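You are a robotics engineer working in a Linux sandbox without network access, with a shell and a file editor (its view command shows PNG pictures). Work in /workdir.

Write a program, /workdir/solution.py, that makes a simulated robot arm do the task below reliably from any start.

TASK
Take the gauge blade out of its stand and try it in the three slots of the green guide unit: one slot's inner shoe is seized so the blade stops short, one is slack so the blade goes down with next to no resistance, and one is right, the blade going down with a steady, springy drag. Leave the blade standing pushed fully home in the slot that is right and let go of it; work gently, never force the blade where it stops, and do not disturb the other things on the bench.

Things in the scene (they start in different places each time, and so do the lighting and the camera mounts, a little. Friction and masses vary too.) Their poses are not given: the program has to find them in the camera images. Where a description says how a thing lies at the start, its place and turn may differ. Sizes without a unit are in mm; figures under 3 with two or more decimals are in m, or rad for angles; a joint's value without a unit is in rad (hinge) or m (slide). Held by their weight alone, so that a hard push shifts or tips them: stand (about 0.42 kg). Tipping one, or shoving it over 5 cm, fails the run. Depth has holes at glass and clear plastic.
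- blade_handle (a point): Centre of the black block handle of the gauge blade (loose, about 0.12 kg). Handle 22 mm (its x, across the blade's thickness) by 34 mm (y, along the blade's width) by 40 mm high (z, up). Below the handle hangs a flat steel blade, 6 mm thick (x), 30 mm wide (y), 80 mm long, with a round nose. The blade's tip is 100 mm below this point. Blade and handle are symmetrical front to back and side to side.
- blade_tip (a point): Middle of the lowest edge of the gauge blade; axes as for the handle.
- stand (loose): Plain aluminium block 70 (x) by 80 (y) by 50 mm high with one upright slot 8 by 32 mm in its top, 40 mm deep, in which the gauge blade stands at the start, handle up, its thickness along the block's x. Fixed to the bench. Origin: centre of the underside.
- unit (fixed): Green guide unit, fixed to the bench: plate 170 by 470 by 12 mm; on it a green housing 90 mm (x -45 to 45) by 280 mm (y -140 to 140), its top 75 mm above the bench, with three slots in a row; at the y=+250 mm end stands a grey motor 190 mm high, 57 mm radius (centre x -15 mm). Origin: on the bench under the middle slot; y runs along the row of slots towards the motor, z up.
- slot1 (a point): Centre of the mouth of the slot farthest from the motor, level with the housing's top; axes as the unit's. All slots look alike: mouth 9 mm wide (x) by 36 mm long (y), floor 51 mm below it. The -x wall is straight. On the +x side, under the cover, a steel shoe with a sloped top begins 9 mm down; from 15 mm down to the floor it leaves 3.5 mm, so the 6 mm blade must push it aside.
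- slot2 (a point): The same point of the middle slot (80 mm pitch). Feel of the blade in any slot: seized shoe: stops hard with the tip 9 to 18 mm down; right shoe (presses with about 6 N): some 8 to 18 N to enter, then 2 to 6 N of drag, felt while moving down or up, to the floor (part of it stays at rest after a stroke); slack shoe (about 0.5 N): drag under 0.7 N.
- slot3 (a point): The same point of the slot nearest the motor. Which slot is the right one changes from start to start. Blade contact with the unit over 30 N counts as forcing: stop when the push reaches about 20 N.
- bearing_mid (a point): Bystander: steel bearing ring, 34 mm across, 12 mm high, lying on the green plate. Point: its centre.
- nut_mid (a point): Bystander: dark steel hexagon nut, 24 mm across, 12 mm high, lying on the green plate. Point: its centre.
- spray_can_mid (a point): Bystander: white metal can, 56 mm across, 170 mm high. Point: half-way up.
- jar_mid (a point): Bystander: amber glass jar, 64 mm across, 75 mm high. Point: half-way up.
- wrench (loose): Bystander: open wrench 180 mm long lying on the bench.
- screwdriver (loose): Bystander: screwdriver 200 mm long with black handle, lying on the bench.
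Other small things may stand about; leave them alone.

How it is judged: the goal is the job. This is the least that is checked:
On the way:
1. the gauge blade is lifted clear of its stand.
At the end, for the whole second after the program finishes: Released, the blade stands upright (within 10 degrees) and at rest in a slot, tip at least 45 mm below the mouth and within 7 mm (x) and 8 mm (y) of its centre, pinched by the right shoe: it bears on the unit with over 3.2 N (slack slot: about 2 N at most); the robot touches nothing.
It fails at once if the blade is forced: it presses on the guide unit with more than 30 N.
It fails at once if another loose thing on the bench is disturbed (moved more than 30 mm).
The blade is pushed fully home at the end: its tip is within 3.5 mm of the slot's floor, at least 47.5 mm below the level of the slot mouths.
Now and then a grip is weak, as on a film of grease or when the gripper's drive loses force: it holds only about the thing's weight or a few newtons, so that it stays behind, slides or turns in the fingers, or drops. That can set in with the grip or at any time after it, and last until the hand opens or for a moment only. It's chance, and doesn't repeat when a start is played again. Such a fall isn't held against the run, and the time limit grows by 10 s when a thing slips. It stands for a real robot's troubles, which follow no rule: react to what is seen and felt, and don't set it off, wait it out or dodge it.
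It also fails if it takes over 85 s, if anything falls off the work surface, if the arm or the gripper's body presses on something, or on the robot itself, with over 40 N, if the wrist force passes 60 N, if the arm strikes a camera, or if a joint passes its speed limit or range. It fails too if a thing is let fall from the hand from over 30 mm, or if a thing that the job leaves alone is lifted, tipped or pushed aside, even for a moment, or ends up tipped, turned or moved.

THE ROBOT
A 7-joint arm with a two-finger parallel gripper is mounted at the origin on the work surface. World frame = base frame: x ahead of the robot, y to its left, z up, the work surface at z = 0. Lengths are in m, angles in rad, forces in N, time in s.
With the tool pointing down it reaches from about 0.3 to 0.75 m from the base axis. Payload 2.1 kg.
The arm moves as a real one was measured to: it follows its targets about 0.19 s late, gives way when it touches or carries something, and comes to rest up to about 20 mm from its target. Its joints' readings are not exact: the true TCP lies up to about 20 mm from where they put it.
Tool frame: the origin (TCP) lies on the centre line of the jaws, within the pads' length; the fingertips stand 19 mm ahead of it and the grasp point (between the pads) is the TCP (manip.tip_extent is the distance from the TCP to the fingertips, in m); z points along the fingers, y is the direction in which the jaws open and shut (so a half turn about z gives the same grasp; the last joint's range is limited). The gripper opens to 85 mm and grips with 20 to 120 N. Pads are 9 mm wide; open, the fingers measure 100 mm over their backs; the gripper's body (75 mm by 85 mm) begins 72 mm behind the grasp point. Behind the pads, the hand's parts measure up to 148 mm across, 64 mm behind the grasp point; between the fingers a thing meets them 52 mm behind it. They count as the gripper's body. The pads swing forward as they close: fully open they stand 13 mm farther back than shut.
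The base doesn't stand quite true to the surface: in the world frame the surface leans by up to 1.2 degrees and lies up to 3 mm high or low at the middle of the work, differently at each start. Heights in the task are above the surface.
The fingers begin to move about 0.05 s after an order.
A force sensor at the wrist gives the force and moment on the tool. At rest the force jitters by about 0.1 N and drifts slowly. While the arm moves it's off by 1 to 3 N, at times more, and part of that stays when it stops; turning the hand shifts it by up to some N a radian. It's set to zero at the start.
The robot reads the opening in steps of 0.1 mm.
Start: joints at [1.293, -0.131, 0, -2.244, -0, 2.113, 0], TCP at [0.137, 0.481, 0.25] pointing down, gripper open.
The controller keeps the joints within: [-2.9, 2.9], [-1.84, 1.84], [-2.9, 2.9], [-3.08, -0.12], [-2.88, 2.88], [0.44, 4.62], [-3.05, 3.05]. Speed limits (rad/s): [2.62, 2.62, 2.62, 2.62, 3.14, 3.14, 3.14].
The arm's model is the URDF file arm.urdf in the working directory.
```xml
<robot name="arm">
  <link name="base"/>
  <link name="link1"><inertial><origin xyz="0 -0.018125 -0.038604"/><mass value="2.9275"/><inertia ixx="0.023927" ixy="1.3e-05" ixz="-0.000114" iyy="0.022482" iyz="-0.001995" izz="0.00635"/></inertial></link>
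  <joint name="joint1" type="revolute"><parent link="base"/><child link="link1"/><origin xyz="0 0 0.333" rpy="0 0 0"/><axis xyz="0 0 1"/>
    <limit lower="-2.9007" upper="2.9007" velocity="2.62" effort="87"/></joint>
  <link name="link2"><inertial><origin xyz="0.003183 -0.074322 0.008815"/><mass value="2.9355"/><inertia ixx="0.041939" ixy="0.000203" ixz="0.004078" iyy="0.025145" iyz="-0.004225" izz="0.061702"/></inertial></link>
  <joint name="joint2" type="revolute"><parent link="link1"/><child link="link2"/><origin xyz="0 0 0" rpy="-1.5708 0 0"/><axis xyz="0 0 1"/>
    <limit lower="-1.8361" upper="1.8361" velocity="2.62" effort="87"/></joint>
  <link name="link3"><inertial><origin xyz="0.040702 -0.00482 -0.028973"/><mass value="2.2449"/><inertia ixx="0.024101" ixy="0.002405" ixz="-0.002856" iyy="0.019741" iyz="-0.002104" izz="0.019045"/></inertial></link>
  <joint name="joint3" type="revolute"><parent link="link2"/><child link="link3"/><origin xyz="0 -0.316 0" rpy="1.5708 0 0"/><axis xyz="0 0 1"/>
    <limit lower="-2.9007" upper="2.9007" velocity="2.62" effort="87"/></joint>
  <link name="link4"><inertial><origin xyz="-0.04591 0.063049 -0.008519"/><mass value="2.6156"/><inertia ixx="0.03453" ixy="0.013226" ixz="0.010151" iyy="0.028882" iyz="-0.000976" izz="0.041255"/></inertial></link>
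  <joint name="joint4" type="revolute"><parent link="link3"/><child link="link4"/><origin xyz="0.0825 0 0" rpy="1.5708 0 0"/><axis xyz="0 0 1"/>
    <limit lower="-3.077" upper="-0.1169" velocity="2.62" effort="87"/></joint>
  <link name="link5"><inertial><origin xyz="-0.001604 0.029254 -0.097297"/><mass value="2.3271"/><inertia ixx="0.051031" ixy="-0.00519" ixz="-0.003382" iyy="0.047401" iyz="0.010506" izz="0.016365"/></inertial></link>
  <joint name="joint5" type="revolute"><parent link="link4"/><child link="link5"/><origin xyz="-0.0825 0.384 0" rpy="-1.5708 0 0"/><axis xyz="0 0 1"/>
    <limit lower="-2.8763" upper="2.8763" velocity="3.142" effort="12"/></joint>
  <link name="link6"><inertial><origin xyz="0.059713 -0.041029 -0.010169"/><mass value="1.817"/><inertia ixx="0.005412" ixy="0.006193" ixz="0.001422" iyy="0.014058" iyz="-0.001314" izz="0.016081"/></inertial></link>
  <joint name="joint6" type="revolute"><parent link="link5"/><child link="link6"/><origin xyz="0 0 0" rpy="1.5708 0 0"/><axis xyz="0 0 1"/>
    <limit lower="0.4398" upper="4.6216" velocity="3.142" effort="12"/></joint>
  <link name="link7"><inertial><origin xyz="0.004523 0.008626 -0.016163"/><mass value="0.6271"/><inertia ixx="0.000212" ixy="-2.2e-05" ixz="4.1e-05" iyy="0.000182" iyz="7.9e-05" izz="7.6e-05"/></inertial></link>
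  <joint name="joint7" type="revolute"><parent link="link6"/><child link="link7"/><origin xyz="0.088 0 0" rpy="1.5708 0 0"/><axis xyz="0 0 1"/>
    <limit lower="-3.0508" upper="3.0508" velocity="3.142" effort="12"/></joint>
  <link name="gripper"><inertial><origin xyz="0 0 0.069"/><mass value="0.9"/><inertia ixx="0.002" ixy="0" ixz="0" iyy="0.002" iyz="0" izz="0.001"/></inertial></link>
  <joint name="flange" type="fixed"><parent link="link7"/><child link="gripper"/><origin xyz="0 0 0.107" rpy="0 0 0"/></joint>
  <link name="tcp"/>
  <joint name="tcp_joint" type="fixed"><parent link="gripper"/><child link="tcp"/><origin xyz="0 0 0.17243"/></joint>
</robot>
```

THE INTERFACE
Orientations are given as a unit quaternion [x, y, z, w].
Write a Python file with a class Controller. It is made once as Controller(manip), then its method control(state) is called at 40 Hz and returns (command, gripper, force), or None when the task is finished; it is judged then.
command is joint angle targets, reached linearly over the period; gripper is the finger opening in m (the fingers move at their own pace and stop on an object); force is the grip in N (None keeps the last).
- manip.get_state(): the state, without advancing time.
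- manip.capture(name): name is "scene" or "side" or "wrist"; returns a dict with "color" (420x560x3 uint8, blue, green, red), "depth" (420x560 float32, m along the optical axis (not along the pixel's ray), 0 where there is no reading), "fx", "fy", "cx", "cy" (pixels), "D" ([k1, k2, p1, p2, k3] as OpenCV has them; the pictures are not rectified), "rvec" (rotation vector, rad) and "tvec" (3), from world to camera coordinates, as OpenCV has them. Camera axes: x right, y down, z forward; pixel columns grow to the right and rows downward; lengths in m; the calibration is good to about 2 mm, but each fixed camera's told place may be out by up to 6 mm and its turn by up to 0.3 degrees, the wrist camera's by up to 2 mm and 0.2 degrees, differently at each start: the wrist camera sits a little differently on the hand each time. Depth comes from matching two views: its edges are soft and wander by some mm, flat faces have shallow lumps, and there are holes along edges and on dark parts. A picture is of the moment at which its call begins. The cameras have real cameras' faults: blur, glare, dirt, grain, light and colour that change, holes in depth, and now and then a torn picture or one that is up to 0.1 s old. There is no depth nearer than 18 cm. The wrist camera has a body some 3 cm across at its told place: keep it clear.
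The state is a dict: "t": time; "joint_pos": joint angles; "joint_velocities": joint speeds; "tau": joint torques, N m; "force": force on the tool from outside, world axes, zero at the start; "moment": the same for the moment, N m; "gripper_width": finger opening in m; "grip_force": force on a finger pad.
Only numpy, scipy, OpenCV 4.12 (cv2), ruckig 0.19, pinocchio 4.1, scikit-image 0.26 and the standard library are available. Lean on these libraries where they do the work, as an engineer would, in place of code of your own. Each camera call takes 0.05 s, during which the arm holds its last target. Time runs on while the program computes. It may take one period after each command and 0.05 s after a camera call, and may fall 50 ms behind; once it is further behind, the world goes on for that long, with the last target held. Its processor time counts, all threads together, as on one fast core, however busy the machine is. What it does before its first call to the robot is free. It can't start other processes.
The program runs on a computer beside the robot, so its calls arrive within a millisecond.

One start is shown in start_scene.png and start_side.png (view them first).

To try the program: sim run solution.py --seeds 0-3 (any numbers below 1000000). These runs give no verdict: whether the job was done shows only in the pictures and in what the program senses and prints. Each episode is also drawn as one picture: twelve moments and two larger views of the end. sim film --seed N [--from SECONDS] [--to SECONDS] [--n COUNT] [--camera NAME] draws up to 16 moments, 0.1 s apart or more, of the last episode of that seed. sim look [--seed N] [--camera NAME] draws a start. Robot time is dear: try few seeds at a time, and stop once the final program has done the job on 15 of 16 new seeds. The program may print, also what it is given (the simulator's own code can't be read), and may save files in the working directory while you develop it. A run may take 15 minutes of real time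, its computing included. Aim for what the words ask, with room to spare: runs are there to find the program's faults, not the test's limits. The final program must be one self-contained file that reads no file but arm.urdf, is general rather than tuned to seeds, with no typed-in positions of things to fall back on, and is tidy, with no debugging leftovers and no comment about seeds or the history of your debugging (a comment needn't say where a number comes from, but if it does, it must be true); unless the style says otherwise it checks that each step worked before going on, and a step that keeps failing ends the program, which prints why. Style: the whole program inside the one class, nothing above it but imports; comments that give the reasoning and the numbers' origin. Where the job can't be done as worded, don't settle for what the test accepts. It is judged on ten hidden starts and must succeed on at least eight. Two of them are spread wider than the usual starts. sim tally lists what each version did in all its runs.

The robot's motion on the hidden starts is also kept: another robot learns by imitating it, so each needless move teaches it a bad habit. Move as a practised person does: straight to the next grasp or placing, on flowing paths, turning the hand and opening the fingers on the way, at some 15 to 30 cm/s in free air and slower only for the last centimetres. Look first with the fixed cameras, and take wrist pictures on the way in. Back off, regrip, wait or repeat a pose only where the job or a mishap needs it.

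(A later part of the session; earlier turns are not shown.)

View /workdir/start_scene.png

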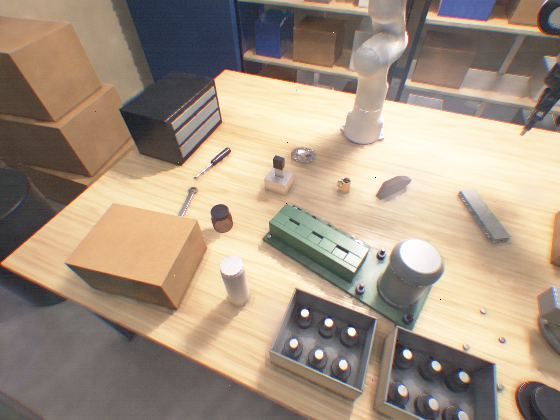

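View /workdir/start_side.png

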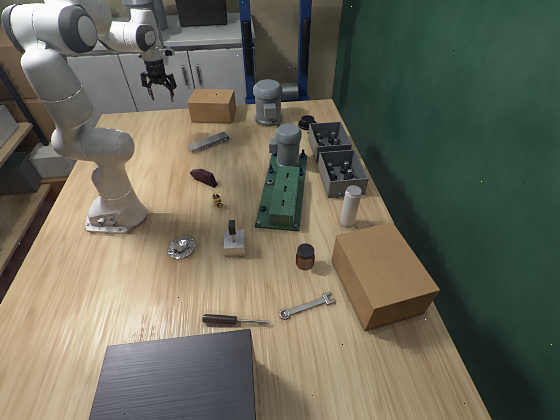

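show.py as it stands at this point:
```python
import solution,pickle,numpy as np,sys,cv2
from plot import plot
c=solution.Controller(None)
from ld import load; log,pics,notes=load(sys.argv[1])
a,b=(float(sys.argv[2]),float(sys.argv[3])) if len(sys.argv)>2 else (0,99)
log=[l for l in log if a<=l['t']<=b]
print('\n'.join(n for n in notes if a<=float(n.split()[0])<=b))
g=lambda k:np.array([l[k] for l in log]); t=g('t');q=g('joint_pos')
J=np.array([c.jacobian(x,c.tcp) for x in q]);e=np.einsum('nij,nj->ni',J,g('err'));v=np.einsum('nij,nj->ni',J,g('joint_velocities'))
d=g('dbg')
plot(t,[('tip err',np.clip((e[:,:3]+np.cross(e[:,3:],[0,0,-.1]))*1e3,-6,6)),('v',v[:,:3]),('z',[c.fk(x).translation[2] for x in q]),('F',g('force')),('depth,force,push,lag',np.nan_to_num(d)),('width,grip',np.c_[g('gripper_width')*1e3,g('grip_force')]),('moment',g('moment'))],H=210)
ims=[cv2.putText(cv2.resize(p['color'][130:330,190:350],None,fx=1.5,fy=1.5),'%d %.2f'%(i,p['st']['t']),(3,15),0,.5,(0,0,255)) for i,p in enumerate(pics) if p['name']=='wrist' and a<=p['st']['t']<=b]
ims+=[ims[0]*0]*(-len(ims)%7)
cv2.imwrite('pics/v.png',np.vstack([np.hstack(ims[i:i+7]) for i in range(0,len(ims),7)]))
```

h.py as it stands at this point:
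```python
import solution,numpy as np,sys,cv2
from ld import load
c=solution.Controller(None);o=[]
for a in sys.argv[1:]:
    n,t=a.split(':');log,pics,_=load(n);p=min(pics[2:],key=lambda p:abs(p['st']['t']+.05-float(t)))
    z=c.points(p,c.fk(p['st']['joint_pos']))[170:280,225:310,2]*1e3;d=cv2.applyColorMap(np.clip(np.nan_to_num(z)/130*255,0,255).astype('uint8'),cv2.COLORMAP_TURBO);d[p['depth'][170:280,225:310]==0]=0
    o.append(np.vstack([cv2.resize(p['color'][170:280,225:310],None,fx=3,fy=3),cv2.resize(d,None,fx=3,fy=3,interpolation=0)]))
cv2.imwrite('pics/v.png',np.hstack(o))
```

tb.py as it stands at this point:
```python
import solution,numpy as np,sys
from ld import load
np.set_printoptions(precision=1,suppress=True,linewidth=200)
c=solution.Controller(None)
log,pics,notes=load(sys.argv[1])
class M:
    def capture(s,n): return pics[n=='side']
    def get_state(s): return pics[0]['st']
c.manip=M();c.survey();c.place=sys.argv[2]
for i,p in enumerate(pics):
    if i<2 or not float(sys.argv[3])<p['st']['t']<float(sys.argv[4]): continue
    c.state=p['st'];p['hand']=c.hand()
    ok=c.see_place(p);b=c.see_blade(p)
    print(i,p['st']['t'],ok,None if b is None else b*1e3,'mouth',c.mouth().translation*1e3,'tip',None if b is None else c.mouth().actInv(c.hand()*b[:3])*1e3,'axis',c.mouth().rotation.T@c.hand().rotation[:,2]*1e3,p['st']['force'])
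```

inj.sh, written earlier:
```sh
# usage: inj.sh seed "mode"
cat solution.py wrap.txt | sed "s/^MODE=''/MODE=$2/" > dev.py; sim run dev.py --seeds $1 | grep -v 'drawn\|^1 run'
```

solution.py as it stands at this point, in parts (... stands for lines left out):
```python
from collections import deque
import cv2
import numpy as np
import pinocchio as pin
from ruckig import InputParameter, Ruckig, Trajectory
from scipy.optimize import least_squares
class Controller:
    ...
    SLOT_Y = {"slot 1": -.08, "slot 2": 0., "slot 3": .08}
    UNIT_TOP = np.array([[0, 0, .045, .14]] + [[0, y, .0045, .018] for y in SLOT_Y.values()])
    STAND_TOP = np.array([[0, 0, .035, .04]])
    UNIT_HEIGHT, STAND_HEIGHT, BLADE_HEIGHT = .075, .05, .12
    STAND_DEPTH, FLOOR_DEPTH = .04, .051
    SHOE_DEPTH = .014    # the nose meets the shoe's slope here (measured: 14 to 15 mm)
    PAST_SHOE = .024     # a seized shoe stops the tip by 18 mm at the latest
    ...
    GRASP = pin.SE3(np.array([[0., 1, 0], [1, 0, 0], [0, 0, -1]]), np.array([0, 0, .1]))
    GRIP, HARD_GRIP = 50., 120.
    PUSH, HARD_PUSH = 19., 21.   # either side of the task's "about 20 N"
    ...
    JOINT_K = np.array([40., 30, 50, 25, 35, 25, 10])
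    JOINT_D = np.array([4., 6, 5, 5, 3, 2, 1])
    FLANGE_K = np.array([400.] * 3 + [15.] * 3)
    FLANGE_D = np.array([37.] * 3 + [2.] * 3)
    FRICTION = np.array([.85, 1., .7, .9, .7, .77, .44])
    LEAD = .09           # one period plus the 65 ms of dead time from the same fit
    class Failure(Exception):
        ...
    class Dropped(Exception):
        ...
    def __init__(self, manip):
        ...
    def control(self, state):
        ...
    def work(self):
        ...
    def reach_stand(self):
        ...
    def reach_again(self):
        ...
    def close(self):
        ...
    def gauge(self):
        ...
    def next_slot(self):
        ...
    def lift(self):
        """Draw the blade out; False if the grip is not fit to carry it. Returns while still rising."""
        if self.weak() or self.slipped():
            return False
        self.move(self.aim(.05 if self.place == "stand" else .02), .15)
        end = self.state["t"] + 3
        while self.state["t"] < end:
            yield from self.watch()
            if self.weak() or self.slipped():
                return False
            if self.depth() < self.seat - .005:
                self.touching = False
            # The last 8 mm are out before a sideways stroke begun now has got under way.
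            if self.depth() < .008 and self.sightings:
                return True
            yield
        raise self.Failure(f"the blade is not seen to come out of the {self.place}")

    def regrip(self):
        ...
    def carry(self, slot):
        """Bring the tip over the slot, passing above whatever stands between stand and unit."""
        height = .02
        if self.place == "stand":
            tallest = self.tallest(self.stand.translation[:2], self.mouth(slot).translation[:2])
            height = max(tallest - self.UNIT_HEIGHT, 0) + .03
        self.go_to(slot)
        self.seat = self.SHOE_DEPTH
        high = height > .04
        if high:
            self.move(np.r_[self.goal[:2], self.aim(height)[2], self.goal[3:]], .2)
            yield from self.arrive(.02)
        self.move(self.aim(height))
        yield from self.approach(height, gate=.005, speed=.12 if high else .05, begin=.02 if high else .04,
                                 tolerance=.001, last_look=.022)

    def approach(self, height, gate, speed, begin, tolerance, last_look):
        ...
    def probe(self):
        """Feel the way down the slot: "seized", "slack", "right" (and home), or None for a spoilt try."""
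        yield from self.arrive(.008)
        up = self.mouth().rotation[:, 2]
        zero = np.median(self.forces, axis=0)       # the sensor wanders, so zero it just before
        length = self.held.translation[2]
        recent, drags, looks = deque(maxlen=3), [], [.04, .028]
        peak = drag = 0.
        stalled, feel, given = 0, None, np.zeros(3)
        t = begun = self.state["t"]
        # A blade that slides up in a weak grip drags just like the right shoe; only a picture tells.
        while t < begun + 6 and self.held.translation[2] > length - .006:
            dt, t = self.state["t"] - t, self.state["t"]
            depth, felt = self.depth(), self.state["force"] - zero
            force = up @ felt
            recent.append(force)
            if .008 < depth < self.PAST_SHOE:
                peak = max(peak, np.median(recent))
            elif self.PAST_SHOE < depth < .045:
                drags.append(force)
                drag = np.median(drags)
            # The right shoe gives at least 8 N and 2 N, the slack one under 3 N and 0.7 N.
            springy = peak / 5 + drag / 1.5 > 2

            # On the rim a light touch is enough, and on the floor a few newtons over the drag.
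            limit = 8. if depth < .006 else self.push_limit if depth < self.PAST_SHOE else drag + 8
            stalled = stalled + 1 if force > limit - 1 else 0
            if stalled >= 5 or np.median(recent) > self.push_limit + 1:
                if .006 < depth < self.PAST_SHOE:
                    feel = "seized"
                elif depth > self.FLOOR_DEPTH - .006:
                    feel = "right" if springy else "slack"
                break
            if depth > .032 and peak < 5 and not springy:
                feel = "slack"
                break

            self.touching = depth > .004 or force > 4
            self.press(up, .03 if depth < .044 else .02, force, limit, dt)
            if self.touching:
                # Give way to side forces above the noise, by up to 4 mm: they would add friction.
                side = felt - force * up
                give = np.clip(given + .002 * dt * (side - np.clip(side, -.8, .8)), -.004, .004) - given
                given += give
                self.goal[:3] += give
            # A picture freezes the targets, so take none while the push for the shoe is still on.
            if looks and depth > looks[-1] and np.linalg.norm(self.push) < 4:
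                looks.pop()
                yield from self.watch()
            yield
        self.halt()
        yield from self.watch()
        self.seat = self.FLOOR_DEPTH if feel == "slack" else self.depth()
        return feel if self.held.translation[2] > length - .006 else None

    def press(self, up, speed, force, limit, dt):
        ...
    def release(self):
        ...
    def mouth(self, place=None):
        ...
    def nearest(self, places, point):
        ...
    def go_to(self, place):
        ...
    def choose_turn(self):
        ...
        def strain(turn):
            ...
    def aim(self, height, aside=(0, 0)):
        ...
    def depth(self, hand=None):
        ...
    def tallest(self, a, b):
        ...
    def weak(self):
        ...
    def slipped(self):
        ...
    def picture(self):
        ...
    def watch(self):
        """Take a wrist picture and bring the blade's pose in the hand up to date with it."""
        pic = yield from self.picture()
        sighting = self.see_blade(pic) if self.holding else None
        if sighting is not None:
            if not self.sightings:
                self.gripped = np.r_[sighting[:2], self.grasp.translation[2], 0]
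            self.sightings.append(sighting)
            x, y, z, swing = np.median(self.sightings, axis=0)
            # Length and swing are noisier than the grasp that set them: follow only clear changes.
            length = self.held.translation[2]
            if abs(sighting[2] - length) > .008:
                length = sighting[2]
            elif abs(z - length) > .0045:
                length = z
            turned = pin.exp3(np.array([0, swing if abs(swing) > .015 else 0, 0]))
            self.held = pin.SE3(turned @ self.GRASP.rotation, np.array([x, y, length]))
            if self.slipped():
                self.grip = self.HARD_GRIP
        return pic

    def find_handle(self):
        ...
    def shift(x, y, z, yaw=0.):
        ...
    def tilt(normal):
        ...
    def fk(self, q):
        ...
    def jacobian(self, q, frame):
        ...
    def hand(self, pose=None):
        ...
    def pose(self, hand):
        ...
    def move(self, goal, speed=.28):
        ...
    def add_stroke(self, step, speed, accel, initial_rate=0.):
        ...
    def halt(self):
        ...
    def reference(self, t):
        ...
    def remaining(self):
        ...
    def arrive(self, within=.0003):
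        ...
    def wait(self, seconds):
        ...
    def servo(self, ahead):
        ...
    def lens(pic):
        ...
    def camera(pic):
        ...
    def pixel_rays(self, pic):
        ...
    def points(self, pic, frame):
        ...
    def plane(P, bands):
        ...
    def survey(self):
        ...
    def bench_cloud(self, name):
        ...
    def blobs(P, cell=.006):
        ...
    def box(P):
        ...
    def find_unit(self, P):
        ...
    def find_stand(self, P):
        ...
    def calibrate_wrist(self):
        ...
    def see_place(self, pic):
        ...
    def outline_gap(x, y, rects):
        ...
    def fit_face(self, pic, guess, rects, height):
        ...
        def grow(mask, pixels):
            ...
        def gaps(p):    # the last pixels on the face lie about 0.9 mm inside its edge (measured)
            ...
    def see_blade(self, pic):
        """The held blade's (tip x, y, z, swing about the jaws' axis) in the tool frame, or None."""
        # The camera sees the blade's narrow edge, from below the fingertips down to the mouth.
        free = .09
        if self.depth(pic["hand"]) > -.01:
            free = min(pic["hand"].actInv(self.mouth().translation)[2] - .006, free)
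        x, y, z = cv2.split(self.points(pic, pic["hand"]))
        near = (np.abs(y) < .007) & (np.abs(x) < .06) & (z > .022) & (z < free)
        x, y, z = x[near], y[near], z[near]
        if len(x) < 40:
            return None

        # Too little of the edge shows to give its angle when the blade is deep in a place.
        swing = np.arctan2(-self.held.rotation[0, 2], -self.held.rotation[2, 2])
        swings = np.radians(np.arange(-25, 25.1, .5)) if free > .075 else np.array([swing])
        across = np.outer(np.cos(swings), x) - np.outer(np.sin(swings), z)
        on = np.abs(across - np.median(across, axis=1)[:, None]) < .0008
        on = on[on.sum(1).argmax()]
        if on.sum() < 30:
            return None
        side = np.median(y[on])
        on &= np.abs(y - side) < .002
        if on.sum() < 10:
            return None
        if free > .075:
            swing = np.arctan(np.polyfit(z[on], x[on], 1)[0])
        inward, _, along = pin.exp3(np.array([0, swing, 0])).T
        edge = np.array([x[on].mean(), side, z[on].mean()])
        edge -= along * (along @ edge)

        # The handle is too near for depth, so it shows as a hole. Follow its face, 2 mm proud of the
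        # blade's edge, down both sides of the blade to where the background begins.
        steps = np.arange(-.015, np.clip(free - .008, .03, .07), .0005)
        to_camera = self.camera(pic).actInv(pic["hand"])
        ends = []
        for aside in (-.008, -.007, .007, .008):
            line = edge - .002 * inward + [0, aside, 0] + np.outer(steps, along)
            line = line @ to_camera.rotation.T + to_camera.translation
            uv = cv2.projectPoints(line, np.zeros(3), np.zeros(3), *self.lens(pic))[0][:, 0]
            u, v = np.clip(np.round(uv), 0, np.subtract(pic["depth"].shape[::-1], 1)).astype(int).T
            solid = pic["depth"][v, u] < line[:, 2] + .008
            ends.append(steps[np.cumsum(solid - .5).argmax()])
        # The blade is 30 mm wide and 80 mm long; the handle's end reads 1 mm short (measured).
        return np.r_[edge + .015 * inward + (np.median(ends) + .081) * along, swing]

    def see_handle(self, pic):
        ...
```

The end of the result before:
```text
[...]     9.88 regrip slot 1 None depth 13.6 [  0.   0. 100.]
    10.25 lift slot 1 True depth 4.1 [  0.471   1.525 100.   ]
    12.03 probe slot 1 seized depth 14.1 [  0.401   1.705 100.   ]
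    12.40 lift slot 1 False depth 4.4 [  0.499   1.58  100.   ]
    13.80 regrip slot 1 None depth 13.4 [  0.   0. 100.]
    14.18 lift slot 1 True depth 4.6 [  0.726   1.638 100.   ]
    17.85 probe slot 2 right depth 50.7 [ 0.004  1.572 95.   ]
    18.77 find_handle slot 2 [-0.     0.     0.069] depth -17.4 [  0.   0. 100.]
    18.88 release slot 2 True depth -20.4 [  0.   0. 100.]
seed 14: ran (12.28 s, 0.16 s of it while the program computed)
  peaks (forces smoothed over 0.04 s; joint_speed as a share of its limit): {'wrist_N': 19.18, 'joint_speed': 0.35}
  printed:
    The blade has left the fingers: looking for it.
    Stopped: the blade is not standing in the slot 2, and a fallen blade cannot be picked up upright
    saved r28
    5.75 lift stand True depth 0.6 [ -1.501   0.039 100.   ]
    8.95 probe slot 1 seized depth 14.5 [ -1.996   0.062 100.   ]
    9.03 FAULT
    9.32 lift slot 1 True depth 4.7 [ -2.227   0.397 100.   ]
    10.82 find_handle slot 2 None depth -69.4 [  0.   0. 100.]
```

```bash
cd /workdir; python show.py 26 4.5 11 | grep -v fit; echo; python show.py 27 8 18 | grep -v fit | awk 'NR%1==0' | cut -c1-70; python h.py 26:5.3 26:6.5 26:9.0 26:10.12 27:12.4 27:14.2 27:17.85
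```

View /workdir/pics/v.png

```text
5.30 blade [ -1.976   0.769 108.5    -0.   ]
5.40 blade [ -2.043   0.831 108.5    -0.   ]
5.50 blade [ -2.014   1.002 109.5    -0.   ]
5.60 blade [ -1.943   0.702 110.5    -0.   ]
5.70 blade [ -1.919   0.852 110.5    -0.   ]
5.80 blade [ -0.902   1.078 102.58   31.735]
5.80 lift stand True depth 0.3 [ -1.919   0.852 110.   ]
5.88 blade [ -1.926   0.879 109.     -0.   ]
6.05 blade [ -0.467   0.88  105.067  31.431]
6.22 blade [ -0.379   0.747 102.097  39.984]
6.40 blade [ -0.481   0.756 100.601  40.206]
6.58 blade [ -0.652   0.369 101.586  35.261]
6.75 blade [ -0.654   0.312 108.07   30.438]
6.92 blade [ -0.715   0.733 104.073  31.294]
7.05 blade [ -0.702   0.723 102.078  32.904]
7.17 blade [ -0.575   0.878 106.071  31.637]
7.30 blade [ -0.681   0.513 102.573  31.698]
7.42 blade [ -0.22    0.743 104.588  39.088]
7.55 blade [ -0.576   0.909 104.58   33.966]
7.55 carry slot 1 None depth -24.7 [ -0.576   0.743 105.067]
9.30 blade [  0.078   0.605 106.809  33.966]
9.72 blade [  0.033   0.473 105.56   33.966]
10.12 blade [  0.026   0.767 105.56   33.966]
10.12 probe slot 1 None depth 44.8 [  0.033   0.605 105.067]
10.20 blade [ -0.094   0.981 104.563  33.966]
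10.30 blade [ -0.313   0.344 104.571  33.966]
10.40 blade [ -0.004   0.667 105.561  33.966]
10.50 blade [ -0.542   0.886 104.078  33.966]
10.60 blade [  0.078   0.593 106.059  33.966]
10.70 blade [ -0.592   0.666 104.569  31.195]
10.80 blade [ -0.768   0.831 102.566  29.258]
10.80 lift slot 1 True depth -8.4 [ -0.592   0.666 105.067]
10.88 blade [ -1.243   0.736 104.055  22.602]
11.00 blade [ -0.202   0.61  101.099  42.29 ]
11.00 carry slot 1 None depth -21.5 [ -0.768   0.736 105.067]

8.62 blade [-1.789  1.332 84.5   -0.   ]
8.72 blade [-1.428  1.896 84.75  -0.   ]
8.72 probe slot 1 None depth 13.9 [-1.428  1.332 84.5  ]
8.72 lift slot 1 False depth 13.9 [-1.428  1.332 84.5  ]
8.80 blade [-1.499  2.029 83.25  -0.   ]
9.88 regrip slot 1 None depth 13.6 [  0.   0. 100.]
9.95 blade [  0.622   1.728 100.748   4.042]
10.05 blade [  0.432   1.525 100.5     0.442]
10.15 blade [  0.762   1.598 101.998   4.556]
10.25 blade [ 0.471  1.518 99.     0.909]
10.25 lift slot 1 True depth 4.1 [  0.471   1.525 100.   ]
10.32 blade [  0.254   1.619 100.5     0.946]
10.45 blade [  0.401   1.705 100.5    -0.568]
10.45 carry slot 1 None depth -14.7 [  0.401   1.619 100.   ]
12.03 blade [ 0.687  1.874 99.498  7.126]
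12.03 probe slot 1 seized depth 14.1 [  0.401   1.705 100.   ]
12.10 blade [  0.429   1.656 101.      1.148]
12.20 blade [  0.494   1.738 100.749   2.078]
12.30 blade [ 0.499  1.58  98.499  2.716]
12.40 blade [  0.617   1.498 100.998   5.785]
12.40 lift slot 1 False depth 4.4 [  0.499   1.58  100.   ]
12.47 blade [ 0.516  1.382 97.999  3.764]
13.80 regrip slot 1 None depth 13.4 [  0.   0. 100.]
13.88 blade [ 0.46   1.614 99.499  3.956]
13.97 blade [ 0.726  1.381 98.247  9.261]
14.07 blade [ 0.768  1.741 99.997  5.984]
14.18 blade [ 0.684  1.638 99.498  7.02 ]
14.18 lift slot 1 True depth 4.6 [  0.726   1.638 100.   ]
14.25 blade [ 0.119  1.506 98.501 -2.313]
14.38 blade [ 0.261  1.696 98.5   -1.066]
14.50 blade [ 0.391  1.527 97.499  5.348]
14.62 blade [ 0.329  1.595 99.    -0.888]
14.75 blade [  0.195   1.481 100.251  -1.85 ]
14.88 blade [ 0.476  1.596 97.999  4.13 ]
15.00 blade [ 0.236  1.454 98.     0.393]
15.12 blade [  0.289   1.503 101.25   -1.387]
15.12 carry slot 2 None depth -11.6 [  0.289   1.503 100.   ]
16.55 blade [ 0.116  1.572 95.    -0.   ]
17.00 blade [ 0.004  1.588 93.75  -0.   ]
17.85 blade [-0.115  1.487 92.5   -0.   ]
17.85 probe slot 2 right depth 50.7 [ 0.004  1.572 95.   ]
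```

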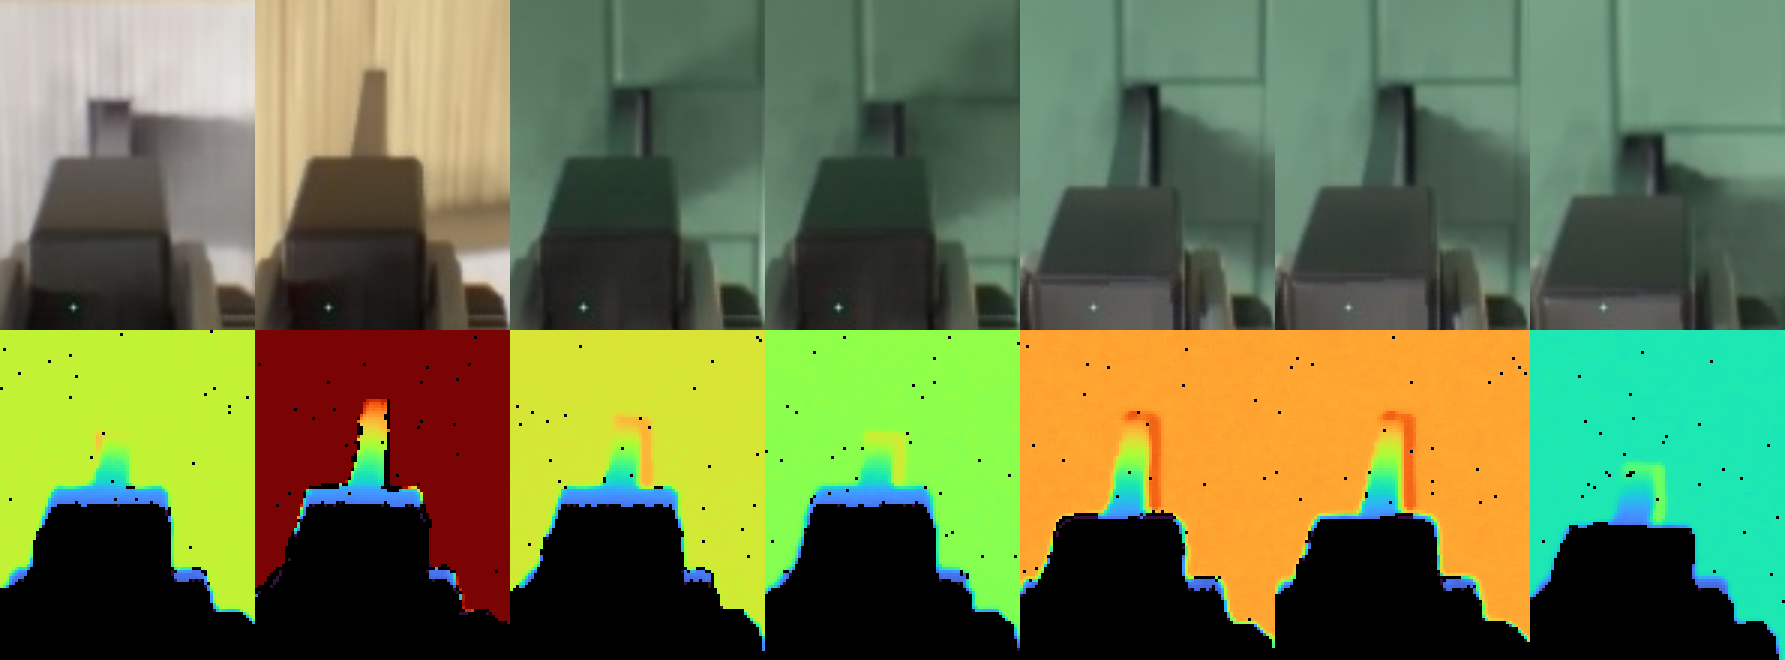

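```bash
cd /workdir; python show.py 27 6.5 19 >/dev/null
```

View /workdir/pics/p.png

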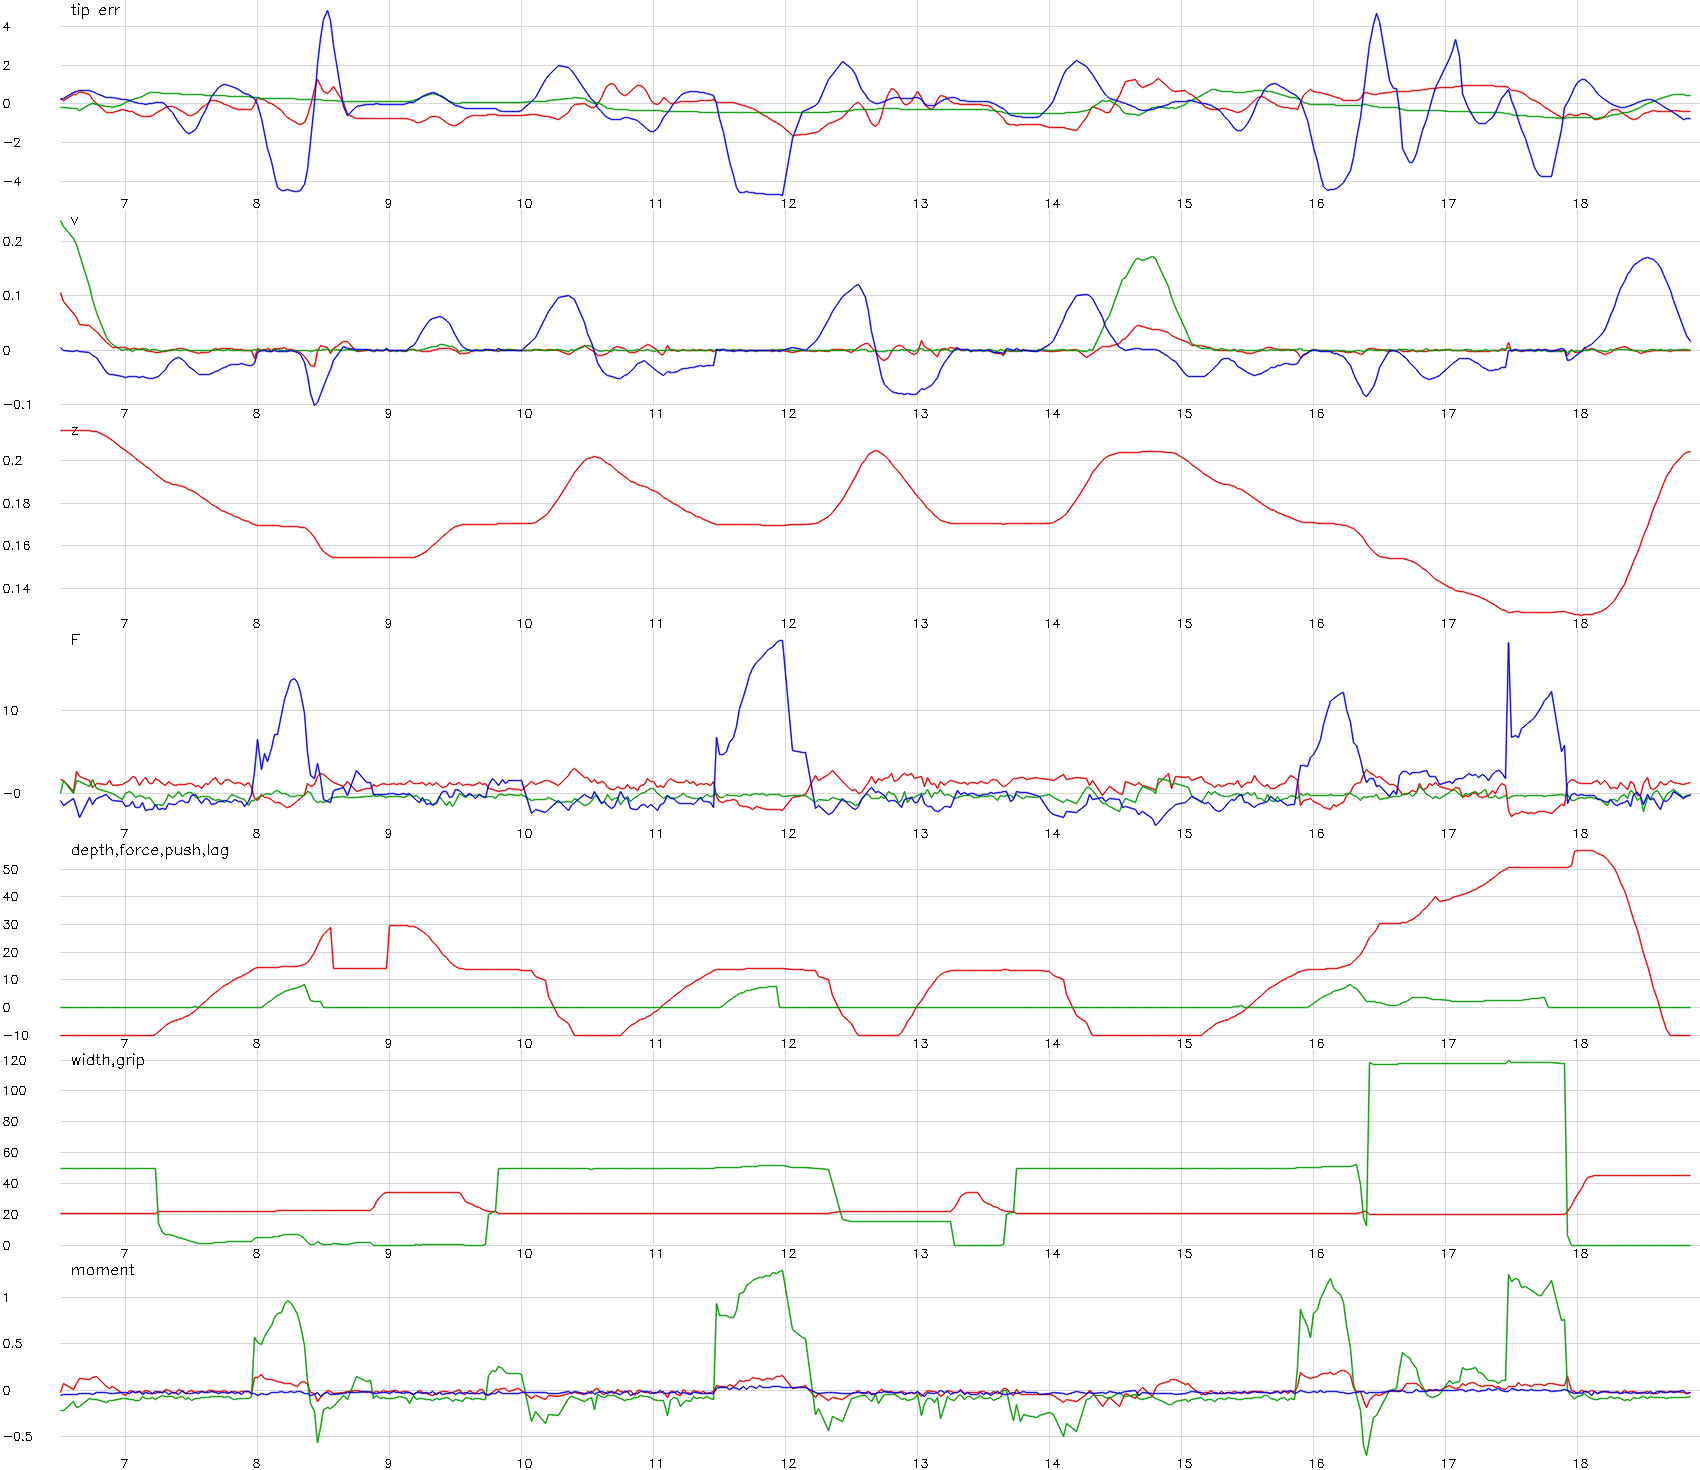

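```bash
cd /workdir; python - <<'E'
exec(open('ed.py').read())
R("""        near = (np.abs(y) < .007) & (np.abs(x) < .06) & (z > .022) & (z < free)
""","""        near = (np.abs(y) < .013) & (np.abs(x) < .06) & (z > .015) & (z < free)
        # A handle low in the hand has depth too; its pixel rows are far wider than the blade's 11.
        handle_rows = np.convolve(near.sum(1) > 26, np.ones(3), "same") > 0
        near &= ~handle_rows[:, None] & (np.abs(y) < .007) & (z > .022)
""")
R("""        self.move(self.aim(.05 if self.place == "stand" else .02), .15)
        end = self.state["t"] + 3
        while self.state["t"] < end:
            yield from self.watch()
            if self.weak() or self.slipped():
                return False
            if self.depth() < self.seat - .005:
                self.touching = False
            # The last 8 mm are out before a sideways stroke begun now has got under way.
            if self.depth() < .008 and self.sightings:
                return True
""","""        start, end = self.depth(), self.state["t"] + 3
        self.move(self.aim(.05 if self.place == "stand" else .025), .15)
        while self.state["t"] < end:
            pic = yield from self.watch()
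            if self.weak() or self.slipped():
                return False
            depth = self.depth(pic["hand"])
            self.touching = depth > start - .005
            # After 14 mm a blade left behind would show as a slip, and the last 10 mm are out
            # before a sideways stroke begun now has got under way.
            if depth < min(start - .014, .01) and self.sightings:
                return True
""")
R("""        height = .02
        if self.place""","""        height = .025
        if self.place""")
R("recent, drags, looks = deque(maxlen=3), [], [.04, .028]","recent, drags, looked = deque(maxlen=3), [], False")
R("""            if looks and depth > looks[-1] and np.linalg.norm(self.push) < 4:
                looks.pop()
""","""            if not looked and depth > .028 and np.linalg.norm(self.push) < 4:
                looked = True
""")
R("""                feel = "slack"
                break
""","""                feel = "slack"
                break
            if depth > self.FLOOR_DEPTH + .008:
                break
""")
R(".03 if depth < .044 else .02",".03 if depth < .042 else .02")
W()
E
python tb.py 26 stand 5 6 | cut -c1-50;  python tb.py 26 'slot 1' 6.5 11 | cut -c1-50;  python tb.py 25 'slot 1' 6.5 10 | cut -c1-50
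```

```text
10 5.25 True [ -2.    0.8 108.5  -0. ] mouth [ 672
11 5.35 True [ -2.    1.  108.5  -0. ] mouth [ 672
12 5.45 True [ -2.    1.  109.5  -0. ] mouth [ 672
13 5.55 True [ -1.9   0.7 110.5  -0. ] mouth [ 672
14 5.65 True [ -2.7   1.4 119.5 -11.3] mouth [ 672
15 5.75 True [ -2.1   1.1 108.5   0.1] mouth [ 672
16 5.825 True [ -2.1   0.8 109.5  -3.8] mouth [ 67
20 6.525 True [ -1.9   0.6 109.8   0.4] mouth [604
21 6.7 True [ -1.9   0.6 112.3   1.5] mouth [605.7
22 6.875 True [ -2.    0.8 111.   -1.1] mouth [606
23 7.0 True [ -2.1   0.9 109.5  -4.8] mouth [607. 
24 7.125 True [ -2.    1.  111.5  -3. ] mouth [607
25 7.25 True [ -2.2   0.8 110.   -7.4] mouth [607.
26 7.375 True [ -1.9   1.  112.5  -2.7] mouth [608
27 7.5 True [ -1.7   0.8 111.    1.5] mouth [607.9
28 9.25 True [ -1.8   0.8 110.3  -0. ] mouth [606.
29 9.675 True [ -1.7   1.  110.5  -0. ] mouth [606
30 10.075 True [ -1.7   1.1 109.5  -0. ] mouth [60
31 10.15 True [ -1.8   1.  109.5  -0. ] mouth [606
32 10.25 True [ -1.8   0.8 110.   -0. ] mouth [606
33 10.35 True [ -1.8   0.7 109.   -0. ] mouth [606
34 10.45 True [ -1.7   1.1 110.5  -0. ] mouth [606
35 10.55 True [ -1.7   0.7 110.3  -0. ] mouth [606
36 10.65 True [ -2.2   0.7 109.5  -5.1] mouth [607
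37 10.75 True [ -1.8   0.7 110.5   1.7] mouth [607
38 10.825 True [ -2.3   0.8 109.   -5.6] mouth [60
39 10.95 True [ -2.    0.9 111.5  -3.7] mouth [607
19 6.6 False [ -2.9   1.2 100.7  -0.4] mouth [606.
20 6.775 True [ -3.2   1.2 103.   -5.3] mouth [609
21 6.95 True [ -3.2   1.2 101.   -5. ] mouth [610.
22 7.125 True [ -3.1   1.  102.5  -2.3] mouth [611
23 7.25 True [-3.   1.  98.5 -0.2] mouth [612.  -1
24 7.375 True [ -3.    1.3 100.8   0.9] mouth [612
25 7.5 True [-3.1  1.2 98.   0.7] mouth [612.7 -15
26 7.625 True [-3.4  1.2 99.5 -9.4] mouth [612.9 -
27 7.75 True [-3.   1.3 99.5 -2.8] mouth [612.9 -1
28 9.325 True [-2.8  1.3 99.  -0. ] mouth [611.6 -
29 9.45 True [ -2.8   1.4 100.   -0. ] mouth [611.
30 9.525 True [-2.9  1.1 99.  -0. ] mouth [611.5 -
31 9.625 True [-3.   1.1 99.5 -0. ] mouth [611.5 -
32 9.725 True [ -2.7   1.4 100.3  -0. ] mouth [611
33 9.825 True [-2.9  1.3 99.8 -0. ] mouth [611.7 -
34 9.925 True [-2.9  1.3 99.8  0.1] mouth [611.9 -
```

```bash
cd /workdir; python - <<'E'
exec(open('ed.py').read())
R("""        sighting = self.see_blade(pic) if self.holding else None
""","""        sighting = pic["blade"] = self.see_blade(pic) if self.holding else None
""")
R("min(start - .014, .01) and self.sightings:","min(start - .014, .01) and pic[\"blade\"] is not None:")
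W()
E
bash inj.sh 4 "''"; bash inj.sh 14 "(0,'lift','slot 1',0,99)"; bash inj.sh 11 "(0,'carry','slot 1',0.7,0.5)"
```

```text
seed 4: ran (12.77 s, 0.07 s of it while the program computed)
  peaks (forces smoothed over 0.04 s; joint_speed as a share of its limit): {'wrist_N': 12.04, 'joint_speed': 0.42}
  printed:
    The blade stands home in slot 1; felt: {'slot 1': 'right'}
    saved r29
    5.80 lift stand True depth 0.4 [ -1.924   0.967 110.   ]
    10.43 probe slot 1 right depth 50.2 [ -1.901   0.933 110.   ]
    11.30 find_handle slot 1 [-0.     0.001  0.069] depth -18.2 [  0.   0. 100.]
    11.40 release slot 1 True depth -20.5 [  0.   0. 100.]
seed 14: ran (12.3 s, 0.1 s of it while the program computed)
  peaks (forces smoothed over 0.04 s; joint_speed as a share of its limit): {'wrist_N': 28.4, 'joint_speed': 0.35}
  printed:
    The grip is failing: gripping again in the slot 1.
    Stopped: the hand has run into something
    saved r30
    5.75 lift stand True depth 0.7 [ -1.561   0.131 100.   ]
    8.95 probe slot 1 seized depth 14.5 [ -1.982   0.158 100.   ]
    9.03 FAULT
    9.43 lift slot 1 False depth 7.7 [ -2.214   0.587 115.002]
seed 11: ran (8.82 s, 0.12 s of it while the program computed)
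  peaks (forces smoothed over 0.04 s; joint_speed as a share of its limit): {'wrist_N': 2.28, 'joint_speed': 0.34}
  printed:
    The blade has left the fingers: looking for it.
    Stopped: the blade is not standing in the slot 1, and a fallen blade cannot be picked up upright
    saved r31
    5.15 lift stand True depth 0.8 [ -0.966  -0.091 100.   ]
    5.92 FAULT
    6.30 noblade
    6.42 noblade
    6.55 noblade
    7.40 find_handle slot 1 None depth -69.8 [  0.   0. 100.]
```

```bash
cd /workdir; python show.py 30 8.5 13 | grep -v fit; sim film --seed 14 --from 9.0 --to 10.6 --n 16 --camera wrist; sim film --seed 11 --from 5.8 --to 8 --n 12 --camera side
```

View /workdir/pics/p.png

```text
8.95 blade [ -2.382   0.302 100.727 -13.549]
8.95 probe slot 1 seized depth 14.5 [ -1.982   0.158 100.   ]
9.03 blade [-1.839  0.143 99.991 -5.844]
9.03 FAULT
9.12 blade [ -2.468   0.107 101.472 -17.959]
9.22 blade [ -2.214   0.448 100.98  -13.121]
9.32 blade [ -2.275   0.587 104.983  -9.878]
9.43 blade [ -1.87    0.741 115.002   1.229]
9.43 lift slot 1 False depth 7.7 [ -2.214   0.587 115.002]
9.50 blade [ -1.467   1.094 121.537  15.467]
picture: /workdir/pics/part_1_14.png
picture: /workdir/pics/part_2_11.png
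```

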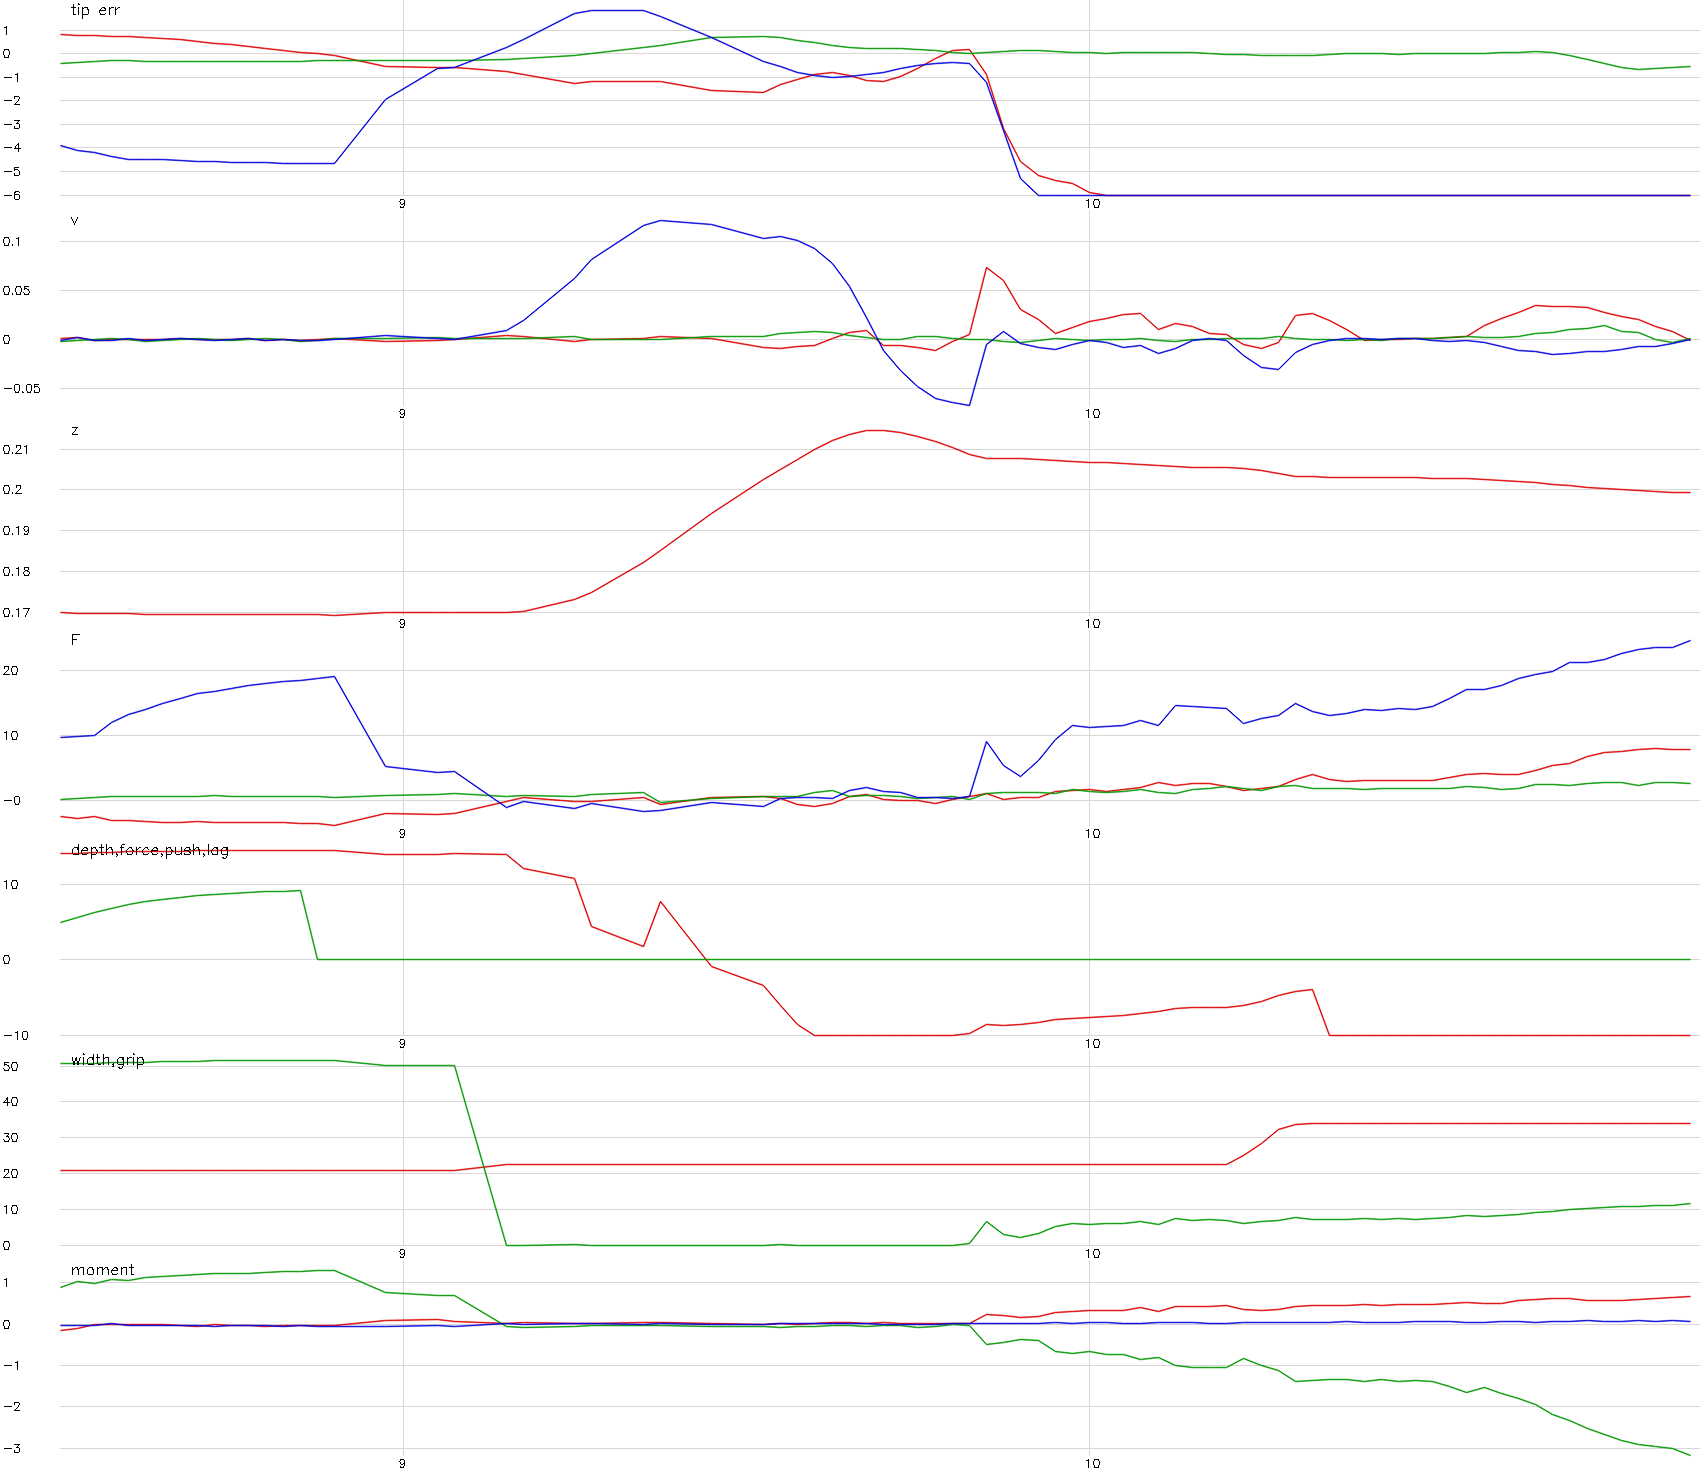

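View /workdir/pics/part_2_11.png

View /workdir/pics/part_1_14.png

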